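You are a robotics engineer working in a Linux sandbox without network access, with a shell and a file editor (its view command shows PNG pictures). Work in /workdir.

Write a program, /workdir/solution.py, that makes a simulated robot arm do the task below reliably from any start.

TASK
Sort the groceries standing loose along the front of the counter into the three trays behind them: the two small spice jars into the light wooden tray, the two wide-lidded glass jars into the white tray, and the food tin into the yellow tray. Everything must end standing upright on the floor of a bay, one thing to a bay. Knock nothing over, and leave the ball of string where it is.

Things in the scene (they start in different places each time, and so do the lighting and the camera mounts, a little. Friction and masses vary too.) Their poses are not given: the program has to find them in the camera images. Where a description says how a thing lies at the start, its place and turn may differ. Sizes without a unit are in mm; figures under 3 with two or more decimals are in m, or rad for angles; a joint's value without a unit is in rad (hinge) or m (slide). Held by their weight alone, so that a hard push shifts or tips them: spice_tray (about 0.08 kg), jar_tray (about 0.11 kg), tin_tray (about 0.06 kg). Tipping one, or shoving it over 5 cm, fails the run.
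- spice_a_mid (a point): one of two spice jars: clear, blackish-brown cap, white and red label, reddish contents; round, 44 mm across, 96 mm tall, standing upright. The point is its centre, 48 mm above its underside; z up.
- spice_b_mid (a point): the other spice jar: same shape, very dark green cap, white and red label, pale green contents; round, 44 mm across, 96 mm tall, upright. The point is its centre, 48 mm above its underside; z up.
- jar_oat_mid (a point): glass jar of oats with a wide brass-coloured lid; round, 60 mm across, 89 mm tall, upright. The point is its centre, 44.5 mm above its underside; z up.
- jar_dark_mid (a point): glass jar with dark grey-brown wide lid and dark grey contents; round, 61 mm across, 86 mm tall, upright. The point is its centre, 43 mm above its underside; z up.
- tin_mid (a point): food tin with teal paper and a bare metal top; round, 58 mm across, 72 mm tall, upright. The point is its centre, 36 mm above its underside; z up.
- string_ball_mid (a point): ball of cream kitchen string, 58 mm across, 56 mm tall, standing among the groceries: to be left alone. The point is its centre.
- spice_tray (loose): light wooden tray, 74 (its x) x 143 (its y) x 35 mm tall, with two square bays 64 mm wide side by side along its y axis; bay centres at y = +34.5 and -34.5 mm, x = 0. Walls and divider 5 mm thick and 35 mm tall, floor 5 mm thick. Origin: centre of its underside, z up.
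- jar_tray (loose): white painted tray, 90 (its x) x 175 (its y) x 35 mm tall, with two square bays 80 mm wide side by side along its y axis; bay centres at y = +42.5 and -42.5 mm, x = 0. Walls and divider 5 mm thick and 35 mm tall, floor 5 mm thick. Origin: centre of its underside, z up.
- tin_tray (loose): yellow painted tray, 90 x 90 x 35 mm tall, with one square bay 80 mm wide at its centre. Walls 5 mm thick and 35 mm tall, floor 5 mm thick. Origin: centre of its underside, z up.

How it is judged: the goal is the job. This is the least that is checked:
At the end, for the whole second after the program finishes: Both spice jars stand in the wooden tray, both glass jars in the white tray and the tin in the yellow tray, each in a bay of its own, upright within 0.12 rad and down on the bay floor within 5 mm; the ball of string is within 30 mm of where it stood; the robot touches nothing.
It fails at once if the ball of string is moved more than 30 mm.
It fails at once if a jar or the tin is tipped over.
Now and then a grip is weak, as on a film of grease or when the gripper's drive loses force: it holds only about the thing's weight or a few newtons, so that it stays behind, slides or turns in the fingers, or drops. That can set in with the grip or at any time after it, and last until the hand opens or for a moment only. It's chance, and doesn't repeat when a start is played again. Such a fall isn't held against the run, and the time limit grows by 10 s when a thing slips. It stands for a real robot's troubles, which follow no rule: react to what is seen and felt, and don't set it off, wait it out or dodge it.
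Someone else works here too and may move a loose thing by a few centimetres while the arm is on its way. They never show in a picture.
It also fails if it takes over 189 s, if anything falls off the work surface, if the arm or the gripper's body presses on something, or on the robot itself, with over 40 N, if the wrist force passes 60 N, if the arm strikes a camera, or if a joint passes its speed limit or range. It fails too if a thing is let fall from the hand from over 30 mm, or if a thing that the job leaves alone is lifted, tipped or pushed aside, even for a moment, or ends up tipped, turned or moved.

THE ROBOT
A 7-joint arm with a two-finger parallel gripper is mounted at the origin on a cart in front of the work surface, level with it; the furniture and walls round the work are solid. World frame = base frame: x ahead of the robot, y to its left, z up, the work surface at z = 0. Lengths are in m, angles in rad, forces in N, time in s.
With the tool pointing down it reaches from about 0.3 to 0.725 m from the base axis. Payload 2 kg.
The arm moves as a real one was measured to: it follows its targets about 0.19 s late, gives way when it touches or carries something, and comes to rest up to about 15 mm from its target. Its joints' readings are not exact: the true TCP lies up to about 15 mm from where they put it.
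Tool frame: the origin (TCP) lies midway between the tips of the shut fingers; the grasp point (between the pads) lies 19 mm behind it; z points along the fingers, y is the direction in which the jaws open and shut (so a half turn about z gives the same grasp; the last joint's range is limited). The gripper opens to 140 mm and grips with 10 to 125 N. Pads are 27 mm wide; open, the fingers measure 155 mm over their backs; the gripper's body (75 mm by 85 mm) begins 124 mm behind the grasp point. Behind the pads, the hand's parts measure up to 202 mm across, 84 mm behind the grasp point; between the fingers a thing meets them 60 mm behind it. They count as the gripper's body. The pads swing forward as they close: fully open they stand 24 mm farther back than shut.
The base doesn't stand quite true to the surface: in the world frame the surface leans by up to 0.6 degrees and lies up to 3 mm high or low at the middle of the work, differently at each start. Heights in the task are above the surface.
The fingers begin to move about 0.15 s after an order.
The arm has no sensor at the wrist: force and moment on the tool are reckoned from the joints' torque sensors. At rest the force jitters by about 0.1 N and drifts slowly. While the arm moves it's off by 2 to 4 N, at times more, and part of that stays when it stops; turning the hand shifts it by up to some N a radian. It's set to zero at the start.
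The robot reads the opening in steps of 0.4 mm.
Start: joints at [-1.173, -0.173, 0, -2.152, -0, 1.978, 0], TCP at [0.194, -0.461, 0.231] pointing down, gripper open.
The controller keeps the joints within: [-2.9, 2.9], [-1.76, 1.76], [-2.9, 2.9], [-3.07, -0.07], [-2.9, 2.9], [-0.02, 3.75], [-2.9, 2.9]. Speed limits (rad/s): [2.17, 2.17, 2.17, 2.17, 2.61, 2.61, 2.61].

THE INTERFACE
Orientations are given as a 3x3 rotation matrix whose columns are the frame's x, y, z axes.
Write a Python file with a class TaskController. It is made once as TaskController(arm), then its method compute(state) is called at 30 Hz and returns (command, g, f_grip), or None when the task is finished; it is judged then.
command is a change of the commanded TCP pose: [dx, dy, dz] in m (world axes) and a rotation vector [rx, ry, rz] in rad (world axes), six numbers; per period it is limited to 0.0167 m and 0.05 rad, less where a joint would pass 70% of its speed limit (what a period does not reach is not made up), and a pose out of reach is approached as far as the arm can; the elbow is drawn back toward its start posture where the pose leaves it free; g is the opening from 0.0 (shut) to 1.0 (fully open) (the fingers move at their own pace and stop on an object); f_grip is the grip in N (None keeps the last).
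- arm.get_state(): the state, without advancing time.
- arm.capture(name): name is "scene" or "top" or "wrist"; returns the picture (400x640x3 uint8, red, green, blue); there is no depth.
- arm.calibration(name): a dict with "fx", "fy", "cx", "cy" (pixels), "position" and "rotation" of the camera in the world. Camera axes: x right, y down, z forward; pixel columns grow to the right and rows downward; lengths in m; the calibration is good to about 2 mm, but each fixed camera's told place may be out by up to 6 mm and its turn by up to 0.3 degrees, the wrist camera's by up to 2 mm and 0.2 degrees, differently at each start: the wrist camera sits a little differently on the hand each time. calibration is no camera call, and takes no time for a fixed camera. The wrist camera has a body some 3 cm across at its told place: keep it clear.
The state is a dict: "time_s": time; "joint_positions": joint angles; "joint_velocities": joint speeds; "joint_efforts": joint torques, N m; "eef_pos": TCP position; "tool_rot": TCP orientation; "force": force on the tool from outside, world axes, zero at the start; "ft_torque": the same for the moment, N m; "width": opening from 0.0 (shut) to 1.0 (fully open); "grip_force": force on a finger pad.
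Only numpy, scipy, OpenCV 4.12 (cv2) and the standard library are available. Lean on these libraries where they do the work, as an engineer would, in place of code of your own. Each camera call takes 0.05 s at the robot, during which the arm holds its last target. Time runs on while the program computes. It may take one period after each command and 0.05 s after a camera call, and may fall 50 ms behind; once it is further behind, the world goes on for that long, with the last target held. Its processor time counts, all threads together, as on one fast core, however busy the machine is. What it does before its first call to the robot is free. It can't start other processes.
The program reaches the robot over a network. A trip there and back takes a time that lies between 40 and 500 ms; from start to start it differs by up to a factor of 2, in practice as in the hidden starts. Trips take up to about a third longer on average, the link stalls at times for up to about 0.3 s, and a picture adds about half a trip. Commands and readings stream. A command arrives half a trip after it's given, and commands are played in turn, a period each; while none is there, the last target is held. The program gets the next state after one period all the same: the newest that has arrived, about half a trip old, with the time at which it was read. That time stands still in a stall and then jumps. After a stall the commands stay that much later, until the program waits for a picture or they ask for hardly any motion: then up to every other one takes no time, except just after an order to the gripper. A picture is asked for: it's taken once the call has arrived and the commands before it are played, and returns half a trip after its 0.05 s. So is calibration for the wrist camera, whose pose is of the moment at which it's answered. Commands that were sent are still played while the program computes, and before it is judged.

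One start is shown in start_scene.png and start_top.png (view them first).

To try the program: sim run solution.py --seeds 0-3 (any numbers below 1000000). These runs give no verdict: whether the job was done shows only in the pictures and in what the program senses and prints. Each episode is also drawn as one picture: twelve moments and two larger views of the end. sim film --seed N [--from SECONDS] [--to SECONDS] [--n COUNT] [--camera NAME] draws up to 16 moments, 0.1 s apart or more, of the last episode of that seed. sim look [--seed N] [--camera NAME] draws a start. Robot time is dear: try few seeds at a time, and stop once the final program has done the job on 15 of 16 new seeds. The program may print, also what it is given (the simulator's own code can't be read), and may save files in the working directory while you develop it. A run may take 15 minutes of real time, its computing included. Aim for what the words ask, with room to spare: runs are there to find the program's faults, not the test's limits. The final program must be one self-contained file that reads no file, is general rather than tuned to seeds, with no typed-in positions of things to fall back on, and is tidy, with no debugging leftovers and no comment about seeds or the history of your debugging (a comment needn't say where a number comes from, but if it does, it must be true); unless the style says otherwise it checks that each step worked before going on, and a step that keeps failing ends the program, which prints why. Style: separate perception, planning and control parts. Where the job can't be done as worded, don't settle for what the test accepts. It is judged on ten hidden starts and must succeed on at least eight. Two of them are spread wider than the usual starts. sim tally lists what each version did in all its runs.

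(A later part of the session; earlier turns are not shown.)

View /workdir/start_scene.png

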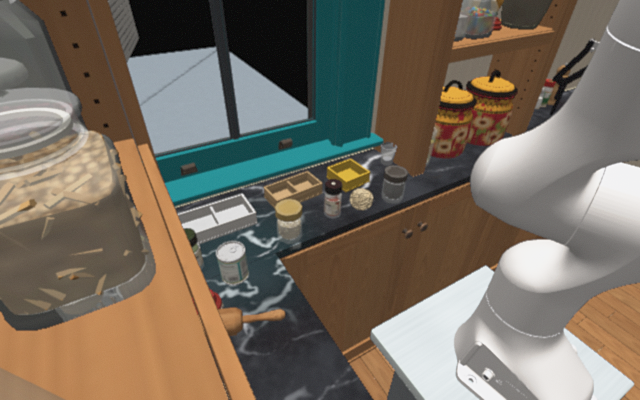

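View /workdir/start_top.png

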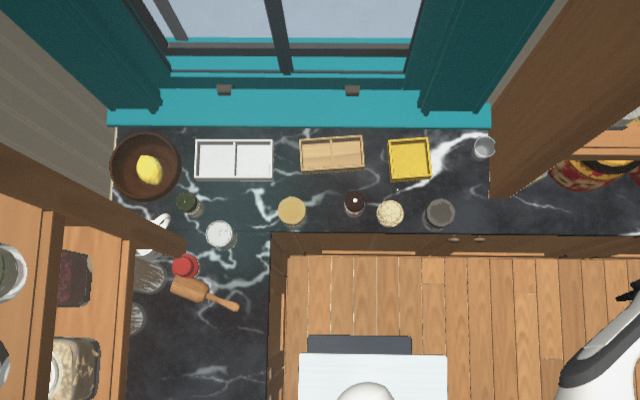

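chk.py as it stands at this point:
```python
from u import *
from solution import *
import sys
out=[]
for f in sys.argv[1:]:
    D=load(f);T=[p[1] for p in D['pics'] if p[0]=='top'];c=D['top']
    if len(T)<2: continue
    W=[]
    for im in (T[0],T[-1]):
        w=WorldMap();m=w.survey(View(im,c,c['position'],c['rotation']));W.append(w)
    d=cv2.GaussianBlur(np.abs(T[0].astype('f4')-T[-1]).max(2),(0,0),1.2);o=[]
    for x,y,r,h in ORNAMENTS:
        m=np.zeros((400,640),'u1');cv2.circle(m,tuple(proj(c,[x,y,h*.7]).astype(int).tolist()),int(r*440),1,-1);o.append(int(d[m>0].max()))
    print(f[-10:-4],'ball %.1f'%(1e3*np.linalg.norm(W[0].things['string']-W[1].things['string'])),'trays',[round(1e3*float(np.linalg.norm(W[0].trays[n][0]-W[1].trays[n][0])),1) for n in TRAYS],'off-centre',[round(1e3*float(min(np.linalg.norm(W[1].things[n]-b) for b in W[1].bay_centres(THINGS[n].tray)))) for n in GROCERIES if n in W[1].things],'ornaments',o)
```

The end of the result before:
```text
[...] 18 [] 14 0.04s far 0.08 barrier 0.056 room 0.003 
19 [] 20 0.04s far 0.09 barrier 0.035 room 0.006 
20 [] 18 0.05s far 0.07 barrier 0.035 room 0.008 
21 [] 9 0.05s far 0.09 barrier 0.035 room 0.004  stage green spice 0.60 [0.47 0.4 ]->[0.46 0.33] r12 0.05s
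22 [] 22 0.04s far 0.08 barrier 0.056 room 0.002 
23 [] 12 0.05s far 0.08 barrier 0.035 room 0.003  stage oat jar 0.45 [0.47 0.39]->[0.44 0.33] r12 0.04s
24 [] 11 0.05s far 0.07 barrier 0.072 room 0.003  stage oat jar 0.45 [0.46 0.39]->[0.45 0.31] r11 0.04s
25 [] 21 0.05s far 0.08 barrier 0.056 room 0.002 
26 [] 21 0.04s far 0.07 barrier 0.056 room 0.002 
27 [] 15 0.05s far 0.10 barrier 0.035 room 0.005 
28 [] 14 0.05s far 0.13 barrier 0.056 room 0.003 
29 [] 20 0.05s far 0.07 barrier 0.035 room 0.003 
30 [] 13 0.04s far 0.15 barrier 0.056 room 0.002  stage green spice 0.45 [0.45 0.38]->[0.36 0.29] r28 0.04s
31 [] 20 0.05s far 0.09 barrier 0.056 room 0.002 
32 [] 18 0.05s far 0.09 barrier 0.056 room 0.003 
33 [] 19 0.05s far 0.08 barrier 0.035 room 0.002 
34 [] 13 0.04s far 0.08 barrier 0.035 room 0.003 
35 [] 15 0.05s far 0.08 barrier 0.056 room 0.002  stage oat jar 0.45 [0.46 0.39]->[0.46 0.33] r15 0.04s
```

```bash
cd /workdir && awk 'length>120{print FILENAME": "FNR}' solution.py; grep -n -i "seed\|\[dev\]" solution.py; sim run dev.py --seeds 102 2>&1 | tail -30; sim run dev.py --seeds 21 2>&1 | tail -30
```

```text
seed 102: ran (117.39 s, 8.57 s of it while the program computed)
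  peaks (forces smoothed over 0.04 s; joint_speed as a share of its limit): {'wrist_N': 5.77, 'joint_speed': 0.4}; upsets: ['spice_a was moved 26 mm at 20.9 s']
  printed:
      17.8 s  the oat jar stands in the white tray
      34.0 s  the dark jar stands in the white tray
      46.5 s  [dev] red spice moved [-18.2   9.4]
      53.2 s  the tin stands in the yellow tray
      73.3 s  the red spice stands in the wooden tray
      90.7 s  the green spice is out of its corner
     110.6 s  the green spice stands in the wooden tray
     114.8 s  done: all five stand in their bays
    [dev] log /workdir/d/run_490188.pkl qd (np.float64(1.0511518875844519), 54.9083)
seed 102 drawn, picture: /workdir/pics/film_44_102.png
1 run
seed 21: ran (130.18 s, 9.88 s of it while the program computed)
  peaks (forces smoothed over 0.04 s; joint_speed as a share of its limit): {'wrist_N': 4.58, 'joint_speed': 0.57}
  printed:
      20.7 s  the tin stands in the yellow tray
      38.9 s  the dark jar stands in the white tray
      60.0 s  the red spice stands in the wooden tray
      84.6 s  the oat jar stands in the white tray
      99.5 s  the green spice is out of its corner
     123.4 s  the green spice stands in the wooden tray
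     127.3 s  done: all five stand in their bays
    [dev] log /workdir/d/run_489268.pkl qd (np.float64(1.4922702703657165), 86.3417)
seed 21 drawn, picture: /workdir/pics/film_45_21.png
1 run
```

View /workdir/pics/film_44_102.png

```bash
cd /workdir && OMP_NUM_THREADS=1 python3 chk.py d/run_490188.pkl d/run_489268.pkl
```

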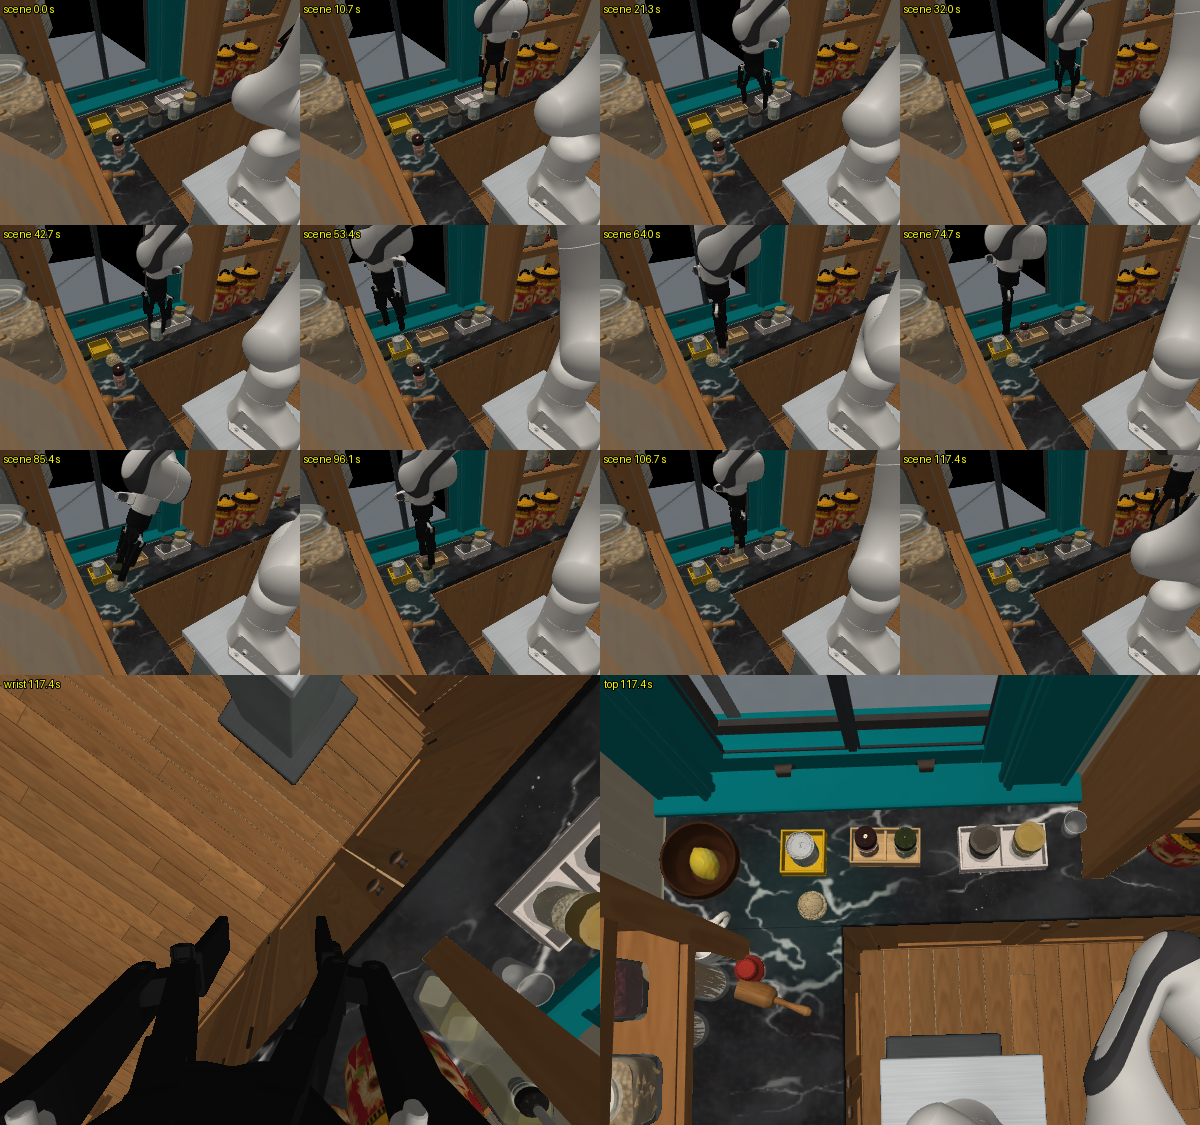

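```text
490188 ball 0.4 trays [0.1, 0.1, 0.1] off-centre [2, 7, 6, 5, 2] ornaments [6, 5, 6, 5, 4, 5, 4, 5]
489268 ball 0.4 trays [0.1, 0.0, 0.0] off-centre [0, 4, 4, 3, 3] ornaments [7, 6, 7, 7, 6, 8, 6, 7]
```

```bash
cd /workdir && md5sum solution.py && sim run solution.py --seeds 200-207 2>&1 | tee r200.txt
```

```text
a6a226d19ee73dee6de93c23d9a81557  solution.py
seed 200: ran (143.08 s, 9.68 s of it while the program computed)
  peaks (forces smoothed over 0.04 s; joint_speed as a share of its limit): {'wrist_N': 9.65, 'joint_speed': 0.44}
  printed:
      19.1 s  the green spice stands in the wooden tray
      27.3 s  the grip on the dark jar failed
      46.3 s  the dark jar stands in the white tray
      65.7 s  the red spice stands in the wooden tray
      86.3 s  the tin stands in the yellow tray
      97.5 s  the grip on the oat jar failed
     114.7 s  the oat jar is out of its corner
     136.6 s  the oat jar stands in the white tray
     140.5 s  done: all five stand in their bays
seed 201: ran (97.35 s, 7.48 s of it while the program computed)
  peaks (forces smoothed over 0.04 s; joint_speed as a share of its limit): {'wrist_N': 6.27, 'joint_speed': 0.35}
  printed:
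      19.8 s  the red spice stands in the wooden tray
      36.8 s  the dark jar stands in the white tray
      53.4 s  the oat jar stands in the white tray
      71.5 s  the green spice stands in the wooden tray
      90.8 s  the tin stands in the yellow tray
      94.8 s  done: all five stand in their bays
seed 202: ran (105.12 s, 7.27 s of it while the program computed)
  peaks (forces smoothed over 0.04 s; joint_speed as a share of its limit): {'wrist_N': 4.61, 'joint_speed': 0.54}
  printed:
      19.4 s  the dark jar stands in the white tray
      25.4 s  the grip on the red spice is weak: gripping again
      27.8 s  the grip on the red spice is weak: gripping again
      40.0 s  the red spice stands in the wooden tray
      57.4 s  the oat jar stands in the white tray
      74.9 s  the tin stands in the yellow tray
      98.0 s  the green spice stands in the wooden tray
     102.5 s  done: all five stand in their bays
seed 203: ran (106.57 s, 8.02 s of it while the program computed)
  peaks (forces smoothed over 0.04 s; joint_speed as a share of its limit): {'wrist_N': 6.51, 'joint_speed': 0.35}; upsets: ['spice_a was moved 23 mm at 48.6 s']
  printed:
      20.9 s  the green spice stands in the wooden tray
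      38.6 s  the dark jar stands in the white tray
      58.0 s  the tin stands in the yellow tray
      78.0 s  the oat jar stands in the white tray
      99.4 s  the red spice stands in the wooden tray
     104.0 s  done: all five stand in their bays
seed 204: ran (120.19 s, 8.32 s of it while the program computed)
  peaks (forces smoothed over 0.04 s; joint_speed as a share of its limit): {'wrist_N': 6.72, 'joint_speed': 0.35}
  printed:
      10.0 s  the grip on the dark jar is weak: gripping again
      22.9 s  the dark jar stands in the white tray
      42.4 s  the tin stands in the yellow tray
      63.4 s  the red spice stands in the wooden tray
      87.7 s  the green spice stands in the wooden tray
     113.3 s  the oat jar stands in the white tray
     117.5 s  done: all five stand in their bays
seed 205: ran (101.5 s, 7.42 s of it while the program computed)
  peaks (forces smoothed over 0.04 s; joint_speed as a share of its limit): {'wrist_N': 5.58, 'joint_speed': 0.44}; upsets: ['spice_a was moved 21 mm at 4.0 s']
  printed:
      19.2 s  the green spice stands in the wooden tray
      35.8 s  the dark jar stands in the white tray
      53.4 s  the red spice stands in the wooden tray
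      74.8 s  the tin stands in the yellow tray
      98.9 s  done: all five stand in their bays
seed 206: ran (121.06 s, 8.36 s of it while the program computed)
  peaks (forces smoothed over 0.04 s; joint_speed as a share of its limit): {'wrist_N': 7.91, 'joint_speed': 0.44}; upsets: ['spice_a was moved 22 mm at 7.1 s']
  printed:
      20.1 s  the green spice stands in the wooden tray
      29.8 s  the grip on the dark jar failed
      48.8 s  the dark jar stands in the white tray
      68.3 s  the tin stands in the yellow tray
      91.2 s  the red spice stands in the wooden tray
     114.2 s  the oat jar stands in the white tray
     118.5 s  done: all five stand in their bays
seed 207: ran (123.26 s, 8.62 s of it while the program computed)
  peaks (forces smoothed over 0.04 s; joint_speed as a share of its limit): {'wrist_N': 5.74, 'joint_speed': 0.46}; upsets: ['spice_a was moved 16 mm at 3.6 s']
  printed:
      19.0 s  the oat jar stands in the white tray
      34.7 s  the red spice stands in the wooden tray
      51.0 s  the green spice stands in the wooden tray
      70.4 s  the tin stands in the yellow tray
      77.7 s  the grip on the dark jar is weak: gripping again
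      85.6 s  the dark jar is out of its corner
     117.0 s  the dark jar stands in the white tray
     120.7 s  done: all five stand in their bays
seed 200 drawn, picture: /workdir/pics/film_53_200.png
seed 201 drawn, picture: /workdir/pics/film_53_201.png
seed 202 drawn, picture: /workdir/pics/film_53_202.png
seed 203 drawn, picture: /workdir/pics/film_53_203.png
seed 204 drawn, picture: /workdir/pics/film_53_204.png
seed 205 drawn, picture: /workdir/pics/film_53_205.png
seed 206 drawn, picture: /workdir/pics/film_53_206.png
seed 207 drawn, picture: /workdir/pics/film_53_207.png
8 run
```

```bash
cd /workdir && cat > ends.py <<'E'
import sys,glob,cv2,numpy as np
out=[]
for s in sys.argv[1:]:
    f=sorted(glob.glob(f'pics/film_*_{s}.png'),key=lambda p:int(p.split('_')[1]))[-1]
    im=cv2.imread(f);top=im[675:,600:][110:300,40:520];top=cv2.resize(top,None,fx=1.6,fy=1.6,interpolation=cv2.INTER_CUBIC)
    cv2.putText(top,s,(5,25),0,.9,(0,255,255),2);out.append(top)
cv2.imwrite('ends.png',np.vstack([np.hstack(out[i:i+2]) for i in range(0,len(out),2)]))
E
python3 ends.py 200 201 202 203 204 205 206 207
```

View /workdir/ends.png

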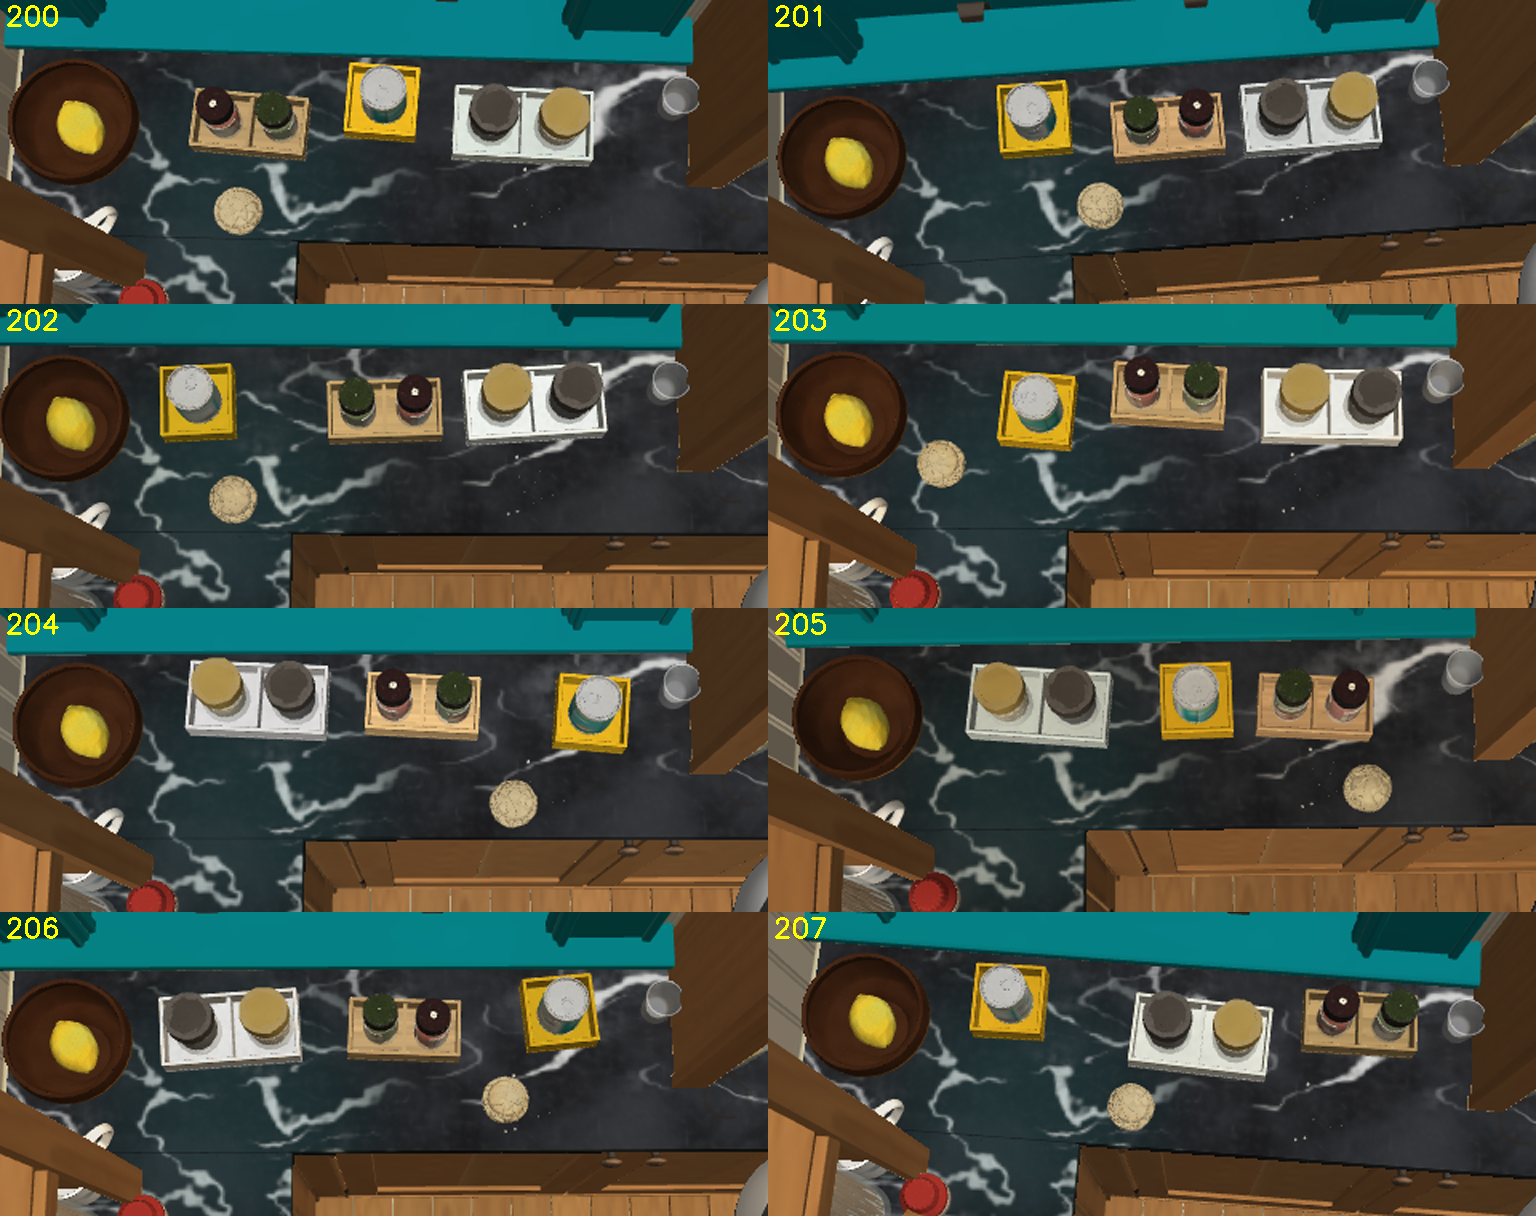

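```bash
cd /workdir && md5sum solution.py && sim run solution.py --seeds 208-215 2>&1 | tee r208.txt; python3 ends.py 208 209 210 211 212 213 214 215; sim tally | tail -3
```

View /workdir/ends.png

```text
a6a226d19ee73dee6de93c23d9a81557  solution.py
seed 208: ran (108.56 s, 8.98 s of it while the program computed)
  peaks (forces smoothed over 0.04 s; joint_speed as a share of its limit): {'wrist_N': 5.21, 'joint_speed': 0.43}
  printed:
      19.4 s  the red spice stands in the wooden tray
      36.7 s  the oat jar stands in the white tray
      54.6 s  the green spice stands in the wooden tray
     101.1 s  the tin stands in the yellow tray
     106.0 s  done: all five stand in their bays
seed 209: ran (113.76 s, 7.74 s of it while the program computed)
  peaks (forces smoothed over 0.04 s; joint_speed as a share of its limit): {'wrist_N': 6.4, 'joint_speed': 0.33}
  printed:
      21.0 s  the dark jar stands in the white tray
      28.0 s  the grip on the green spice is weak: gripping again
      40.8 s  the green spice stands in the wooden tray
      60.1 s  the oat jar stands in the white tray
      68.8 s  the grip on the red spice is weak: gripping again
      86.4 s  the red spice stands in the wooden tray
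     106.4 s  the tin stands in the yellow tray
     111.2 s  done: all five stand in their bays
seed 210: ran (125.73 s, 15.3 s of it while the program computed)
  peaks (forces smoothed over 0.04 s; joint_speed as a share of its limit): {'wrist_N': 6.94, 'joint_speed': 0.49}; upsets: ['spice_a was moved 23 mm at 4.0 s']
  printed:
      19.3 s  the red spice stands in the wooden tray
      43.4 s  the green spice stands in the wooden tray
      61.9 s  the oat jar stands in the white tray
      68.7 s  the grip on the tin is weak: gripping again
      86.4 s  the tin stands in the yellow tray
      89.4 s  the dark jar does not stand where it was seen
      95.4 s  the dark jar does not stand where it was seen
     101.7 s  the dark jar does not stand where it was seen
     108.5 s  the dark jar does not stand where it was seen
     114.5 s  the dark jar does not stand where it was seen
     120.6 s  the dark jar does not stand where it was seen
     123.1 s  giving up: 6 tries did not get the dark jar into its tray
seed 211: ran (126.62 s, 8.2 s of it while the program computed)
  peaks (forces smoothed over 0.04 s; joint_speed as a share of its limit): {'wrist_N': 6.45, 'joint_speed': 0.62}; upsets: ['spice_a was moved 22 mm at 3.9 s']
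  printed:
      20.4 s  the oat jar stands in the white tray
      39.8 s  the green spice stands in the wooden tray
      47.0 s  the grip on the dark jar is weak: gripping again
      60.1 s  the dark jar stands in the white tray
      81.7 s  the red spice stands in the wooden tray
      99.2 s  the tin is out of its corner
     119.6 s  the tin stands in the yellow tray
     124.0 s  done: all five stand in their bays
seed 212: ran (117.04 s, 8.62 s of it while the program computed)
  peaks (forces smoothed over 0.04 s; joint_speed as a share of its limit): {'wrist_N': 6.08, 'joint_speed': 0.4}
  printed:
      10.6 s  the grip on the dark jar is weak: gripping again
      23.1 s  the dark jar stands in the white tray
      31.5 s  the grip on the oat jar failed
      50.8 s  the oat jar stands in the white tray
      70.5 s  the tin stands in the yellow tray
      88.0 s  the red spice stands in the wooden tray
     110.3 s  the green spice stands in the wooden tray
     114.4 s  done: all five stand in their bays
seed 213: ran (104.77 s, 8.07 s of it while the program computed)
  peaks (forces smoothed over 0.04 s; joint_speed as a share of its limit): {'wrist_N': 6.06, 'joint_speed': 0.39}
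  printed:
      18.4 s  the grip on the tin failed
      20.6 s  the tin stands in the yellow tray
      36.6 s  the red spice stands in the wooden tray
      54.8 s  the dark jar stands in the white tray
      76.3 s  the oat jar stands in the white tray
      99.7 s  the green spice stands in the wooden tray
     102.2 s  done: all five stand in their bays
seed 214: ran (106.33 s, 7.17 s of it while the program computed)
  peaks (forces smoothed over 0.04 s; joint_speed as a share of its limit): {'wrist_N': 7.15, 'joint_speed': 0.36}; upsets: ['spice_a was moved 24 mm at 3.2 s']
  printed:
      18.7 s  the red spice stands in the wooden tray
      34.8 s  the dark jar stands in the white tray
      58.6 s  the green spice stands in the wooden tray
      77.2 s  the oat jar stands in the white tray
      99.2 s  the tin stands in the yellow tray
     103.8 s  done: all five stand in their bays
seed 215: stopped at 189.01 s: out of time (189.01 s, 14.62 s of it while the program computed)
  peaks (forces smoothed over 0.04 s; joint_speed as a share of its limit): {'wrist_N': 6.38, 'joint_speed': 0.47}; upsets: ['spice_a was moved 25 mm at 38.9 s']
  printed:
      18.8 s  the oat jar stands in the white tray
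      25.0 s  the grip on the dark jar is weak: gripping again
      37.1 s  the dark jar stands in the white tray
      53.2 s  the tin stands in the yellow tray
      72.6 s  the green spice stands in the wooden tray
      85.1 s  the red spice is out of its corner
     104.3 s  the red spice stands in the wooden tray
     145.8 s  cannot line up the dark jar with its bay
     164.0 s  cannot line up the oat jar with its bay
seed 208 drawn, picture: /workdir/pics/film_61_208.png
seed 209 drawn, picture: /workdir/pics/film_61_209.png
seed 210 drawn, picture: /workdir/pics/film_61_210.png
seed 211 drawn, picture: /workdir/pics/film_61_211.png
seed 212 drawn, picture: /workdir/pics/film_61_212.png
seed 213 drawn, picture: /workdir/pics/film_61_213.png
seed 214 drawn, picture: /workdir/pics/film_61_214.png
seed 215 drawn, picture: /workdir/pics/film_61_215.png
8 run
version 11, dev.py: 1 runs, on seeds 102; peak wrist force 8 N, highest fall 3 mm, largest shift of a thing to be left alone 1 mm
version 12, dev.py: 2 runs, on seeds 21,102; peak wrist force 6 N, highest fall 3 mm, largest shift of a thing to be left alone 1 mm
version 13, solution.py as it stands: 16 runs, on seeds 200-215; peak wrist force 10 N, highest fall 1 mm, largest shift of a thing to be left alone 1 mm
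```

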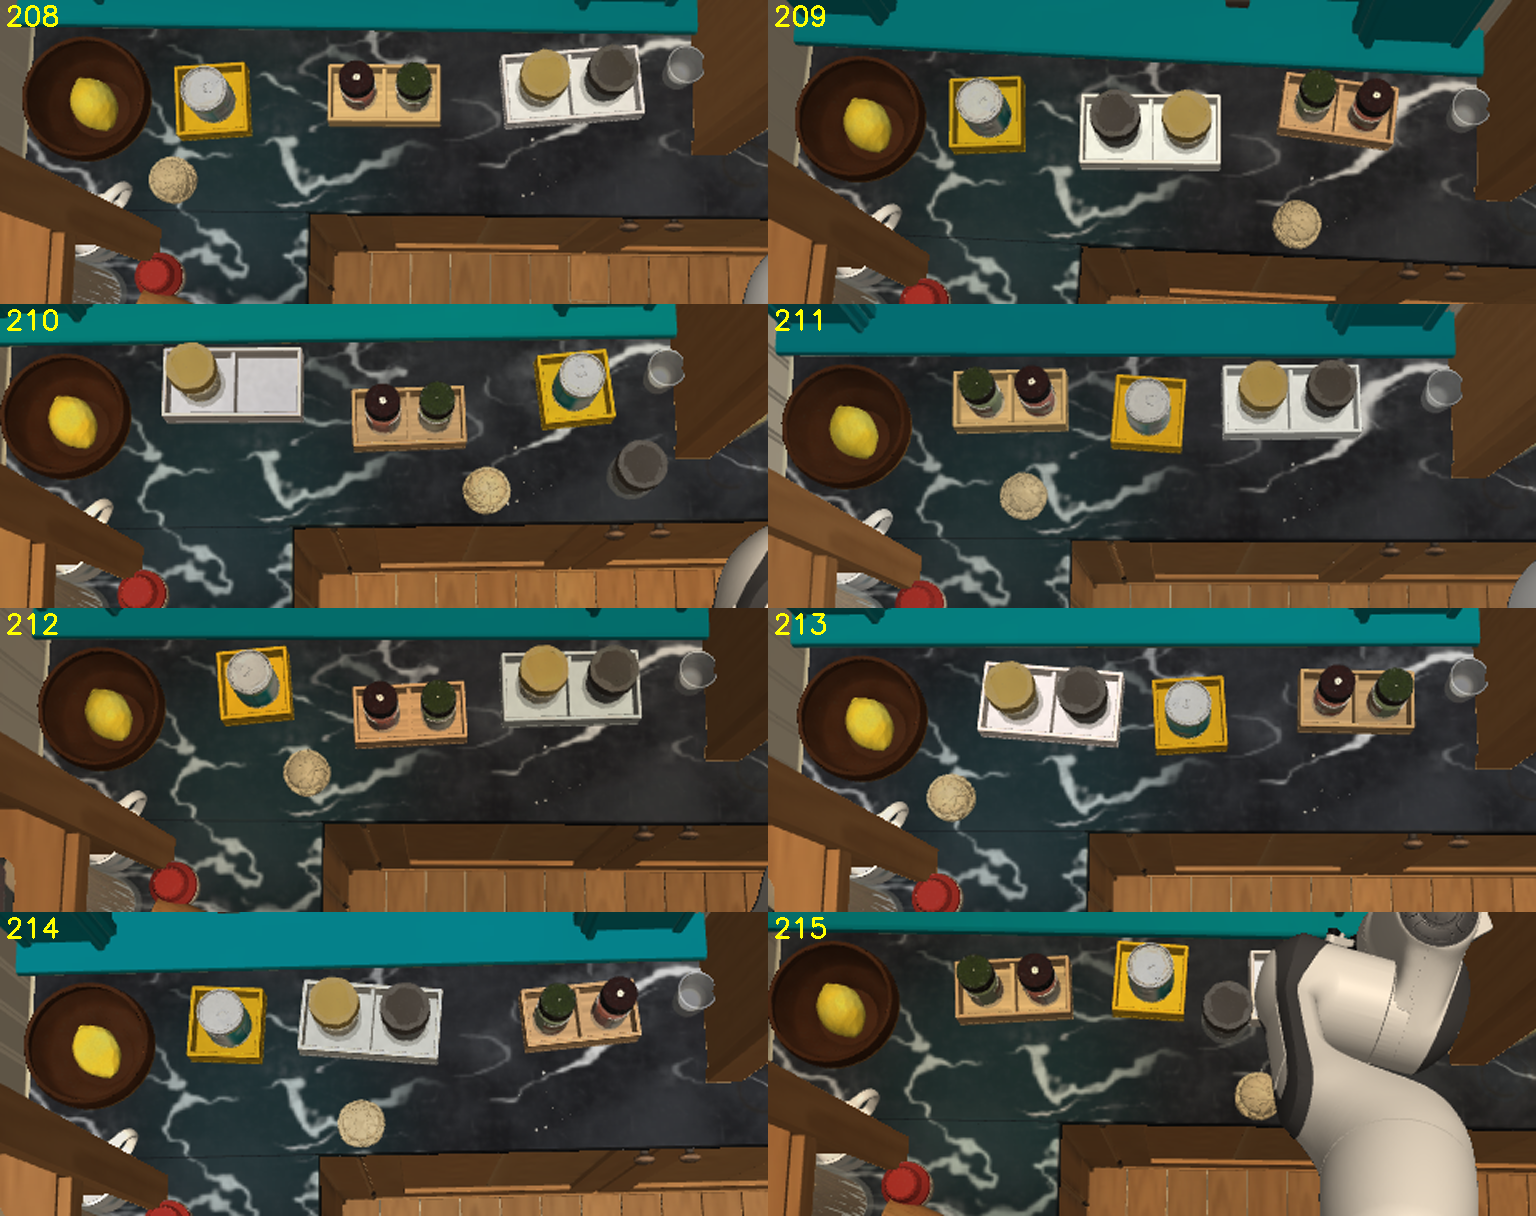

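```bash
cd /workdir && cat hook.py u.py t7.py; sim run dev.py --seeds 210 2>&1 | tail -22; sim run dev.py --seeds 215 2>&1 | tail -30
```

```text


# ---- development logging
import pickle, time as _t
np.set_printoptions(precision=1,suppress=True,linewidth=170)
_Base=TaskController
class _Arm:
    def __init__(s,a): s.a=a; s.pics=[]
    def get_state(s): return s.a.get_state()
    def calibration(s,n): return s.a.calibration(n)
    def capture(s,n):
        im=s.a.capture(n); s.pics.append((n,im,s.a.get_state())); return im
class TaskController(_Base):
    def __init__(s,arm):
        s.A=_Arm(arm); s.log=[]; s.notes=[]; s.looks=[]; super().__init__(s.A)
        orig=s.world.refresh
        def refresh(view,around,focus,held=None):
            w=s.world; pre=(dict(w.things),dict(w.trays),w.offset.copy(),around,focus,held)
            old=dict(w.things); old.update({n:v[0] for n,v in w.trays.items()})
            r=orig(view,around,focus,held)
            new=dict(w.things); new.update({n:v[0] for n,v in w.trays.items()})
            s.looks.append((s.robot.state['time_s'],s.robot.target(),w.offset.copy(),{n:(v.score,v.seen,new[n]-old[n],v.point) for n,v in r.items()},new,dict(w.trays),pre))
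            for n in r:
                if np.linalg.norm(new[n]-old[n])>.01: s.say(f'[dev] {n} moved {(new[n]-old[n])*1e3}')
            return r
        s.world.refresh=refresh
    def say(s,t): s.notes.append((s.robot.state['time_s'],t)); super().say(t)
    def compute(s,state):
        r=super().compute(state)
        s.log.append((state,s.robot.pose.copy(),s.robot.trim.copy(),s.robot.opening,s.world.offset.copy()))
        if r is None or (len(s.log)%300==0):
            if not hasattr(s,'fn'): s.fn='/workdir/d/run_%06d.pkl'%(int(abs(s.robot.mount[0][0])*1e9)%1000000)
            if r is None:
                print('[dev] log',s.fn,'qd',max((np.abs(l[0]['joint_velocities']).max(),l[0]['time_s']) for l in s.log))
                pickle.dump(dict(log=s.log,pics=[(n,cv2.imencode('.jpg',im,[1,97,cv2.IMWRITE_JPEG_SAMPLING_FACTOR,cv2.IMWRITE_JPEG_SAMPLING_FACTOR_444])[1],st) for n,im,st in s.A.pics],notes=s.notes,looks=s.looks,lens=s.robot.lens,mount=s.robot.mount,top=s.A.calibration('top'),grip=_GL),open(s.fn,'wb'))
        return r
_GL=[]
_gl=Grip.look
def _look(s,*a):
    r=_gl(s,*a); _GL.append((s.robot.state['time_s'],s.name,None if s.unseen else s.lid-s.first_lid)); return r
Grip.look=_look
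import numpy as np, cv2, pickle, glob
np.set_printoptions(precision=4,suppress=True,linewidth=160)
def proj(c,P):
    q=(np.asarray(P)-c['position'])@c['rotation']
    return np.stack([c['fx']*q[...,0]/q[...,2]+c['cx'],c['fy']*q[...,1]/q[...,2]+c['cy']],-1)
def ray(c,uv):
    return c['rotation']@np.array([(uv[0]-c['cx'])/c['fx'],(uv[1]-c['cy'])/c['fy'],1])
def back(c,uv,z):
    d=ray(c,uv);return c['position']+d*(z-c['position'][2])/d[2]
def fk(q):
    a=[0,0,0,.0825,-.0825,0,.088];d=[.333,0,.316,0,.384,0,0];al=np.pi/2*np.array([0,-1,1,1,-1,1,1])
    T=np.eye(4);L=[]
    for i in range(7):
        ca,sa,ct,st=np.cos(al[i]),np.sin(al[i]),np.cos(q[i]),np.sin(q[i])
        T=T@np.array([[ct,-st,0,a[i]],[st*ca,ct*ca,-sa,-sa*d[i]],[st*sa,ct*sa,ca,ca*d[i]],[0,0,0,1]]);L.append(T)
    return L
def plot(series,fn,W=1800,H=200):
    out=[]
    for name,t,Y in series:
        Y=np.asarray(Y,float).reshape(len(t),-1);t=np.asarray(t);im=np.full((H,W,3),255,np.uint8);lo,hi=Y.min(),Y.max()+1e-9
        X=(t-t[0])/(t[-1]-t[0])*(W-1)
        for s in np.arange(np.ceil(t[0]),t[-1]):
            x=int((s-t[0])/(t[-1]-t[0])*(W-1));cv2.line(im,(x,0),(x,H),(225,225,225));cv2.putText(im,'%d'%s,(x,H-2),0,.35,(0,0,0))
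        y0=int((hi)/(hi-lo)*(H-1));cv2.line(im,(0,y0),(W,y0),(180,180,180))
        for k in range(Y.shape[1]):
            cv2.polylines(im,[np.c_[X,(hi-Y[:,k])/(hi-lo)*(H-1)].astype('i4')],False,[(0,0,255),(0,160,0),(255,0,0),(0,0,0),(200,0,200),(0,180,180),(180,180,0)][k%7])
        cv2.putText(im,'%s %.4f..%.4f'%(name,lo,hi),(5,15),0,.55,(0,0,0));im[-1]=0;out.append(im)
    cv2.imwrite(fn,np.vstack(out))

def load(f):
    D=pickle.load(open(f,'rb'));D['pics']=[(n,cv2.imdecode(i,1) if i.ndim<3 else i,st) for n,i,st in D['pics']];return D
# replay: focus trays / lids and in-hand checks on logged pictures
from u import *
from solution import *
import sys,collections
from multiprocessing import Pool
def one(f):
  S=collections.defaultdict(list);msg=[]
  D=load(f)
  def view(tt):
    n,im,st=min(D['pics'],key=lambda p:abs(p[2]['time_s']-tt));R=st['tool_rot']
    return View(im,D['lens'],st['eef_pos']+R@D['mount'][0],R@D['mount'][1]),st,R,st['eef_pos']-.019*R[:,2]
  for n,im,st in D['pics']:
    if n=='top':
        w=WorldMap();m=w.survey(View(im,D['top'],D['top']['position'],D['top']['rotation']))
        if m: msg.append((f,st['time_s'],'survey misses',m))
  for L in D['looks']:
    v,st,R,g=view(L[0]);fs=finger_spheres(st['width']*.14);v.hide_spheres(g+fs[:,:3]@R.T,fs[:,3])
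    w=WorldMap();w.things={k:a for k,a in L[4].items() if k in THINGS};w.trays=dict(L[5]);w.offset=L[2].copy();held=None
    if st['grip_force']>1:
        held=min(D['grip'],key=lambda a:abs(a[0]-L[0]))[1];t=THINGS[held];v.hide_cylinder(g-[0,0,grasp_height(t)],t.radius+.003,t.height)
        focus=t.tray if min(np.linalg.norm(b-L[1][:2]) for b in w.bay_centres(t.tray))<.02 else None
    else: focus=min(GROCERIES,key=lambda n:np.linalg.norm(w.things[n]-L[1][:2]))
    old=dict(w.things);old.update({n:a[0] for n,a in w.trays.items()})
    r=w.refresh(v,L[1][:2],focus,held)
    new=dict(w.things);new.update({n:a[0] for n,a in w.trays.items()})
    if focus and focus not in r: msg.append((f,L[0],'no',focus))
    for n,s in r.items():
        lv=.035 if n in TRAYS else THINGS[n].lid_height+w.floor_under(n)
        if n==focus: S[n].append([(s.point[2]-lv-w.offset[2])*1e3,s.score,s.seen]); abs(S[n][-1][0])>5 and msg.append((f,L[0],n,'dz',S[n][-1]))
        if np.linalg.norm(new[n]-old[n])>(.004 if n==focus else .009): msg.append((f,L[0],n,n==focus,((new[n]-old[n])*1e3).round(),round(s.score,2),round(s.seen,2)))
  class Rb:
    def wrist_view(s): return s.v
    def frame(s): return s.g,s.R
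    def width(s): return .05
  rb=Rb();G=None;last=-9
  for n,im,st in D['pics']:
    if n!='wrist': continue
    if st['grip_force']<3: G=None;continue
    rb.v,rb.state,rb.R,rb.g=view(st['time_s'])
    if G is None:
        nm=[a[1] for a in D['grip'] if a[0]>=st['time_s']][0];t=THINGS[nm]
        s=max(filter(None,find_lids(rb.v,t,rb.g[:2],.02,rb.g[2]+t.height-grasp_height(t))),key=lambda s:s.score);G=Grip(rb,nm,s.point);S['hold '+nm].append([(G.hang()-grasp_height(t))*1e3,s.score,1])
    else:
        G.look();d=np.linalg.norm(G.lid-G.first_lid)
        if d>.002 or G.unseen: msg.append((f,st['time_s'],'grip',nm,((G.lid-G.first_lid)*1e3).round(1),G.unseen,round(st['grip_force'])))
  return S,msg
S=collections.defaultdict(list)
for s,m in Pool(4).map(one,sys.argv[1:]):
    for a in m: print(*a)
    for k in s: S[k]+=s[k]
for n in sorted(S): a=np.array(S[n]);print(n,len(a),'dz %.1f sd %.1f'%(a[:,0].mean(),a[:,0].std()),'score',np.percentile(a[:,1],[0,10,50]),'seen',a[:,2].min())
seed 210: ran (122.54 s, 15.36 s of it while the program computed)
  peaks (forces smoothed over 0.04 s; joint_speed as a share of its limit): {'wrist_N': 4.77, 'joint_speed': 0.48}; upsets: ['spice_a was moved 23 mm at 3.9 s']
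  printed:
       4.9 s  [dev] string moved [18.9  7.5]
      18.5 s  the red spice stands in the wooden tray
      34.0 s  [dev] string moved [-12.9 -10.4]
      42.6 s  the green spice stands in the wooden tray
      61.6 s  the oat jar stands in the white tray
      83.0 s  the tin stands in the yellow tray
      86.0 s  the dark jar does not stand where it was seen
      92.1 s  the dark jar does not stand where it was seen
      98.3 s  the dark jar does not stand where it was seen
     105.0 s  the dark jar does not stand where it was seen
     111.2 s  the dark jar does not stand where it was seen
     117.2 s  the dark jar does not stand where it was seen
     119.7 s  giving up: 6 tries did not get the dark jar into its tray
    [dev] log /workdir/d/run_489715.pkl qd (np.float64(1.2646613741854473), 43.9333)
seed 210 drawn, picture: /workdir/pics/film_62_210.png
1 run
seed 215: stopped at 189.01 s: out of time (189.01 s, 15.22 s of it while the program computed)
  peaks (forces smoothed over 0.04 s; joint_speed as a share of its limit): {'wrist_N': 5.19, 'joint_speed': 0.47}; upsets: ['spice_a was moved 25 mm at 36.8 s']
  printed:
      18.8 s  the oat jar stands in the white tray
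      35.0 s  the dark jar stands in the white tray
      37.4 s  [dev] red spice moved [-20.7  15.5]
      46.2 s  [dev] string moved [ -1.7 -14.9]
      51.0 s  the tin stands in the yellow tray
      70.6 s  the green spice stands in the wooden tray
      83.0 s  the red spice is out of its corner
     102.0 s  the red spice stands in the wooden tray
     115.6 s  the grip on the oat jar is weak: gripping again
     178.0 s  cannot line up the dark jar with its bay
seed 215 drawn, picture: /workdir/pics/film_63_215.png
1 run
```

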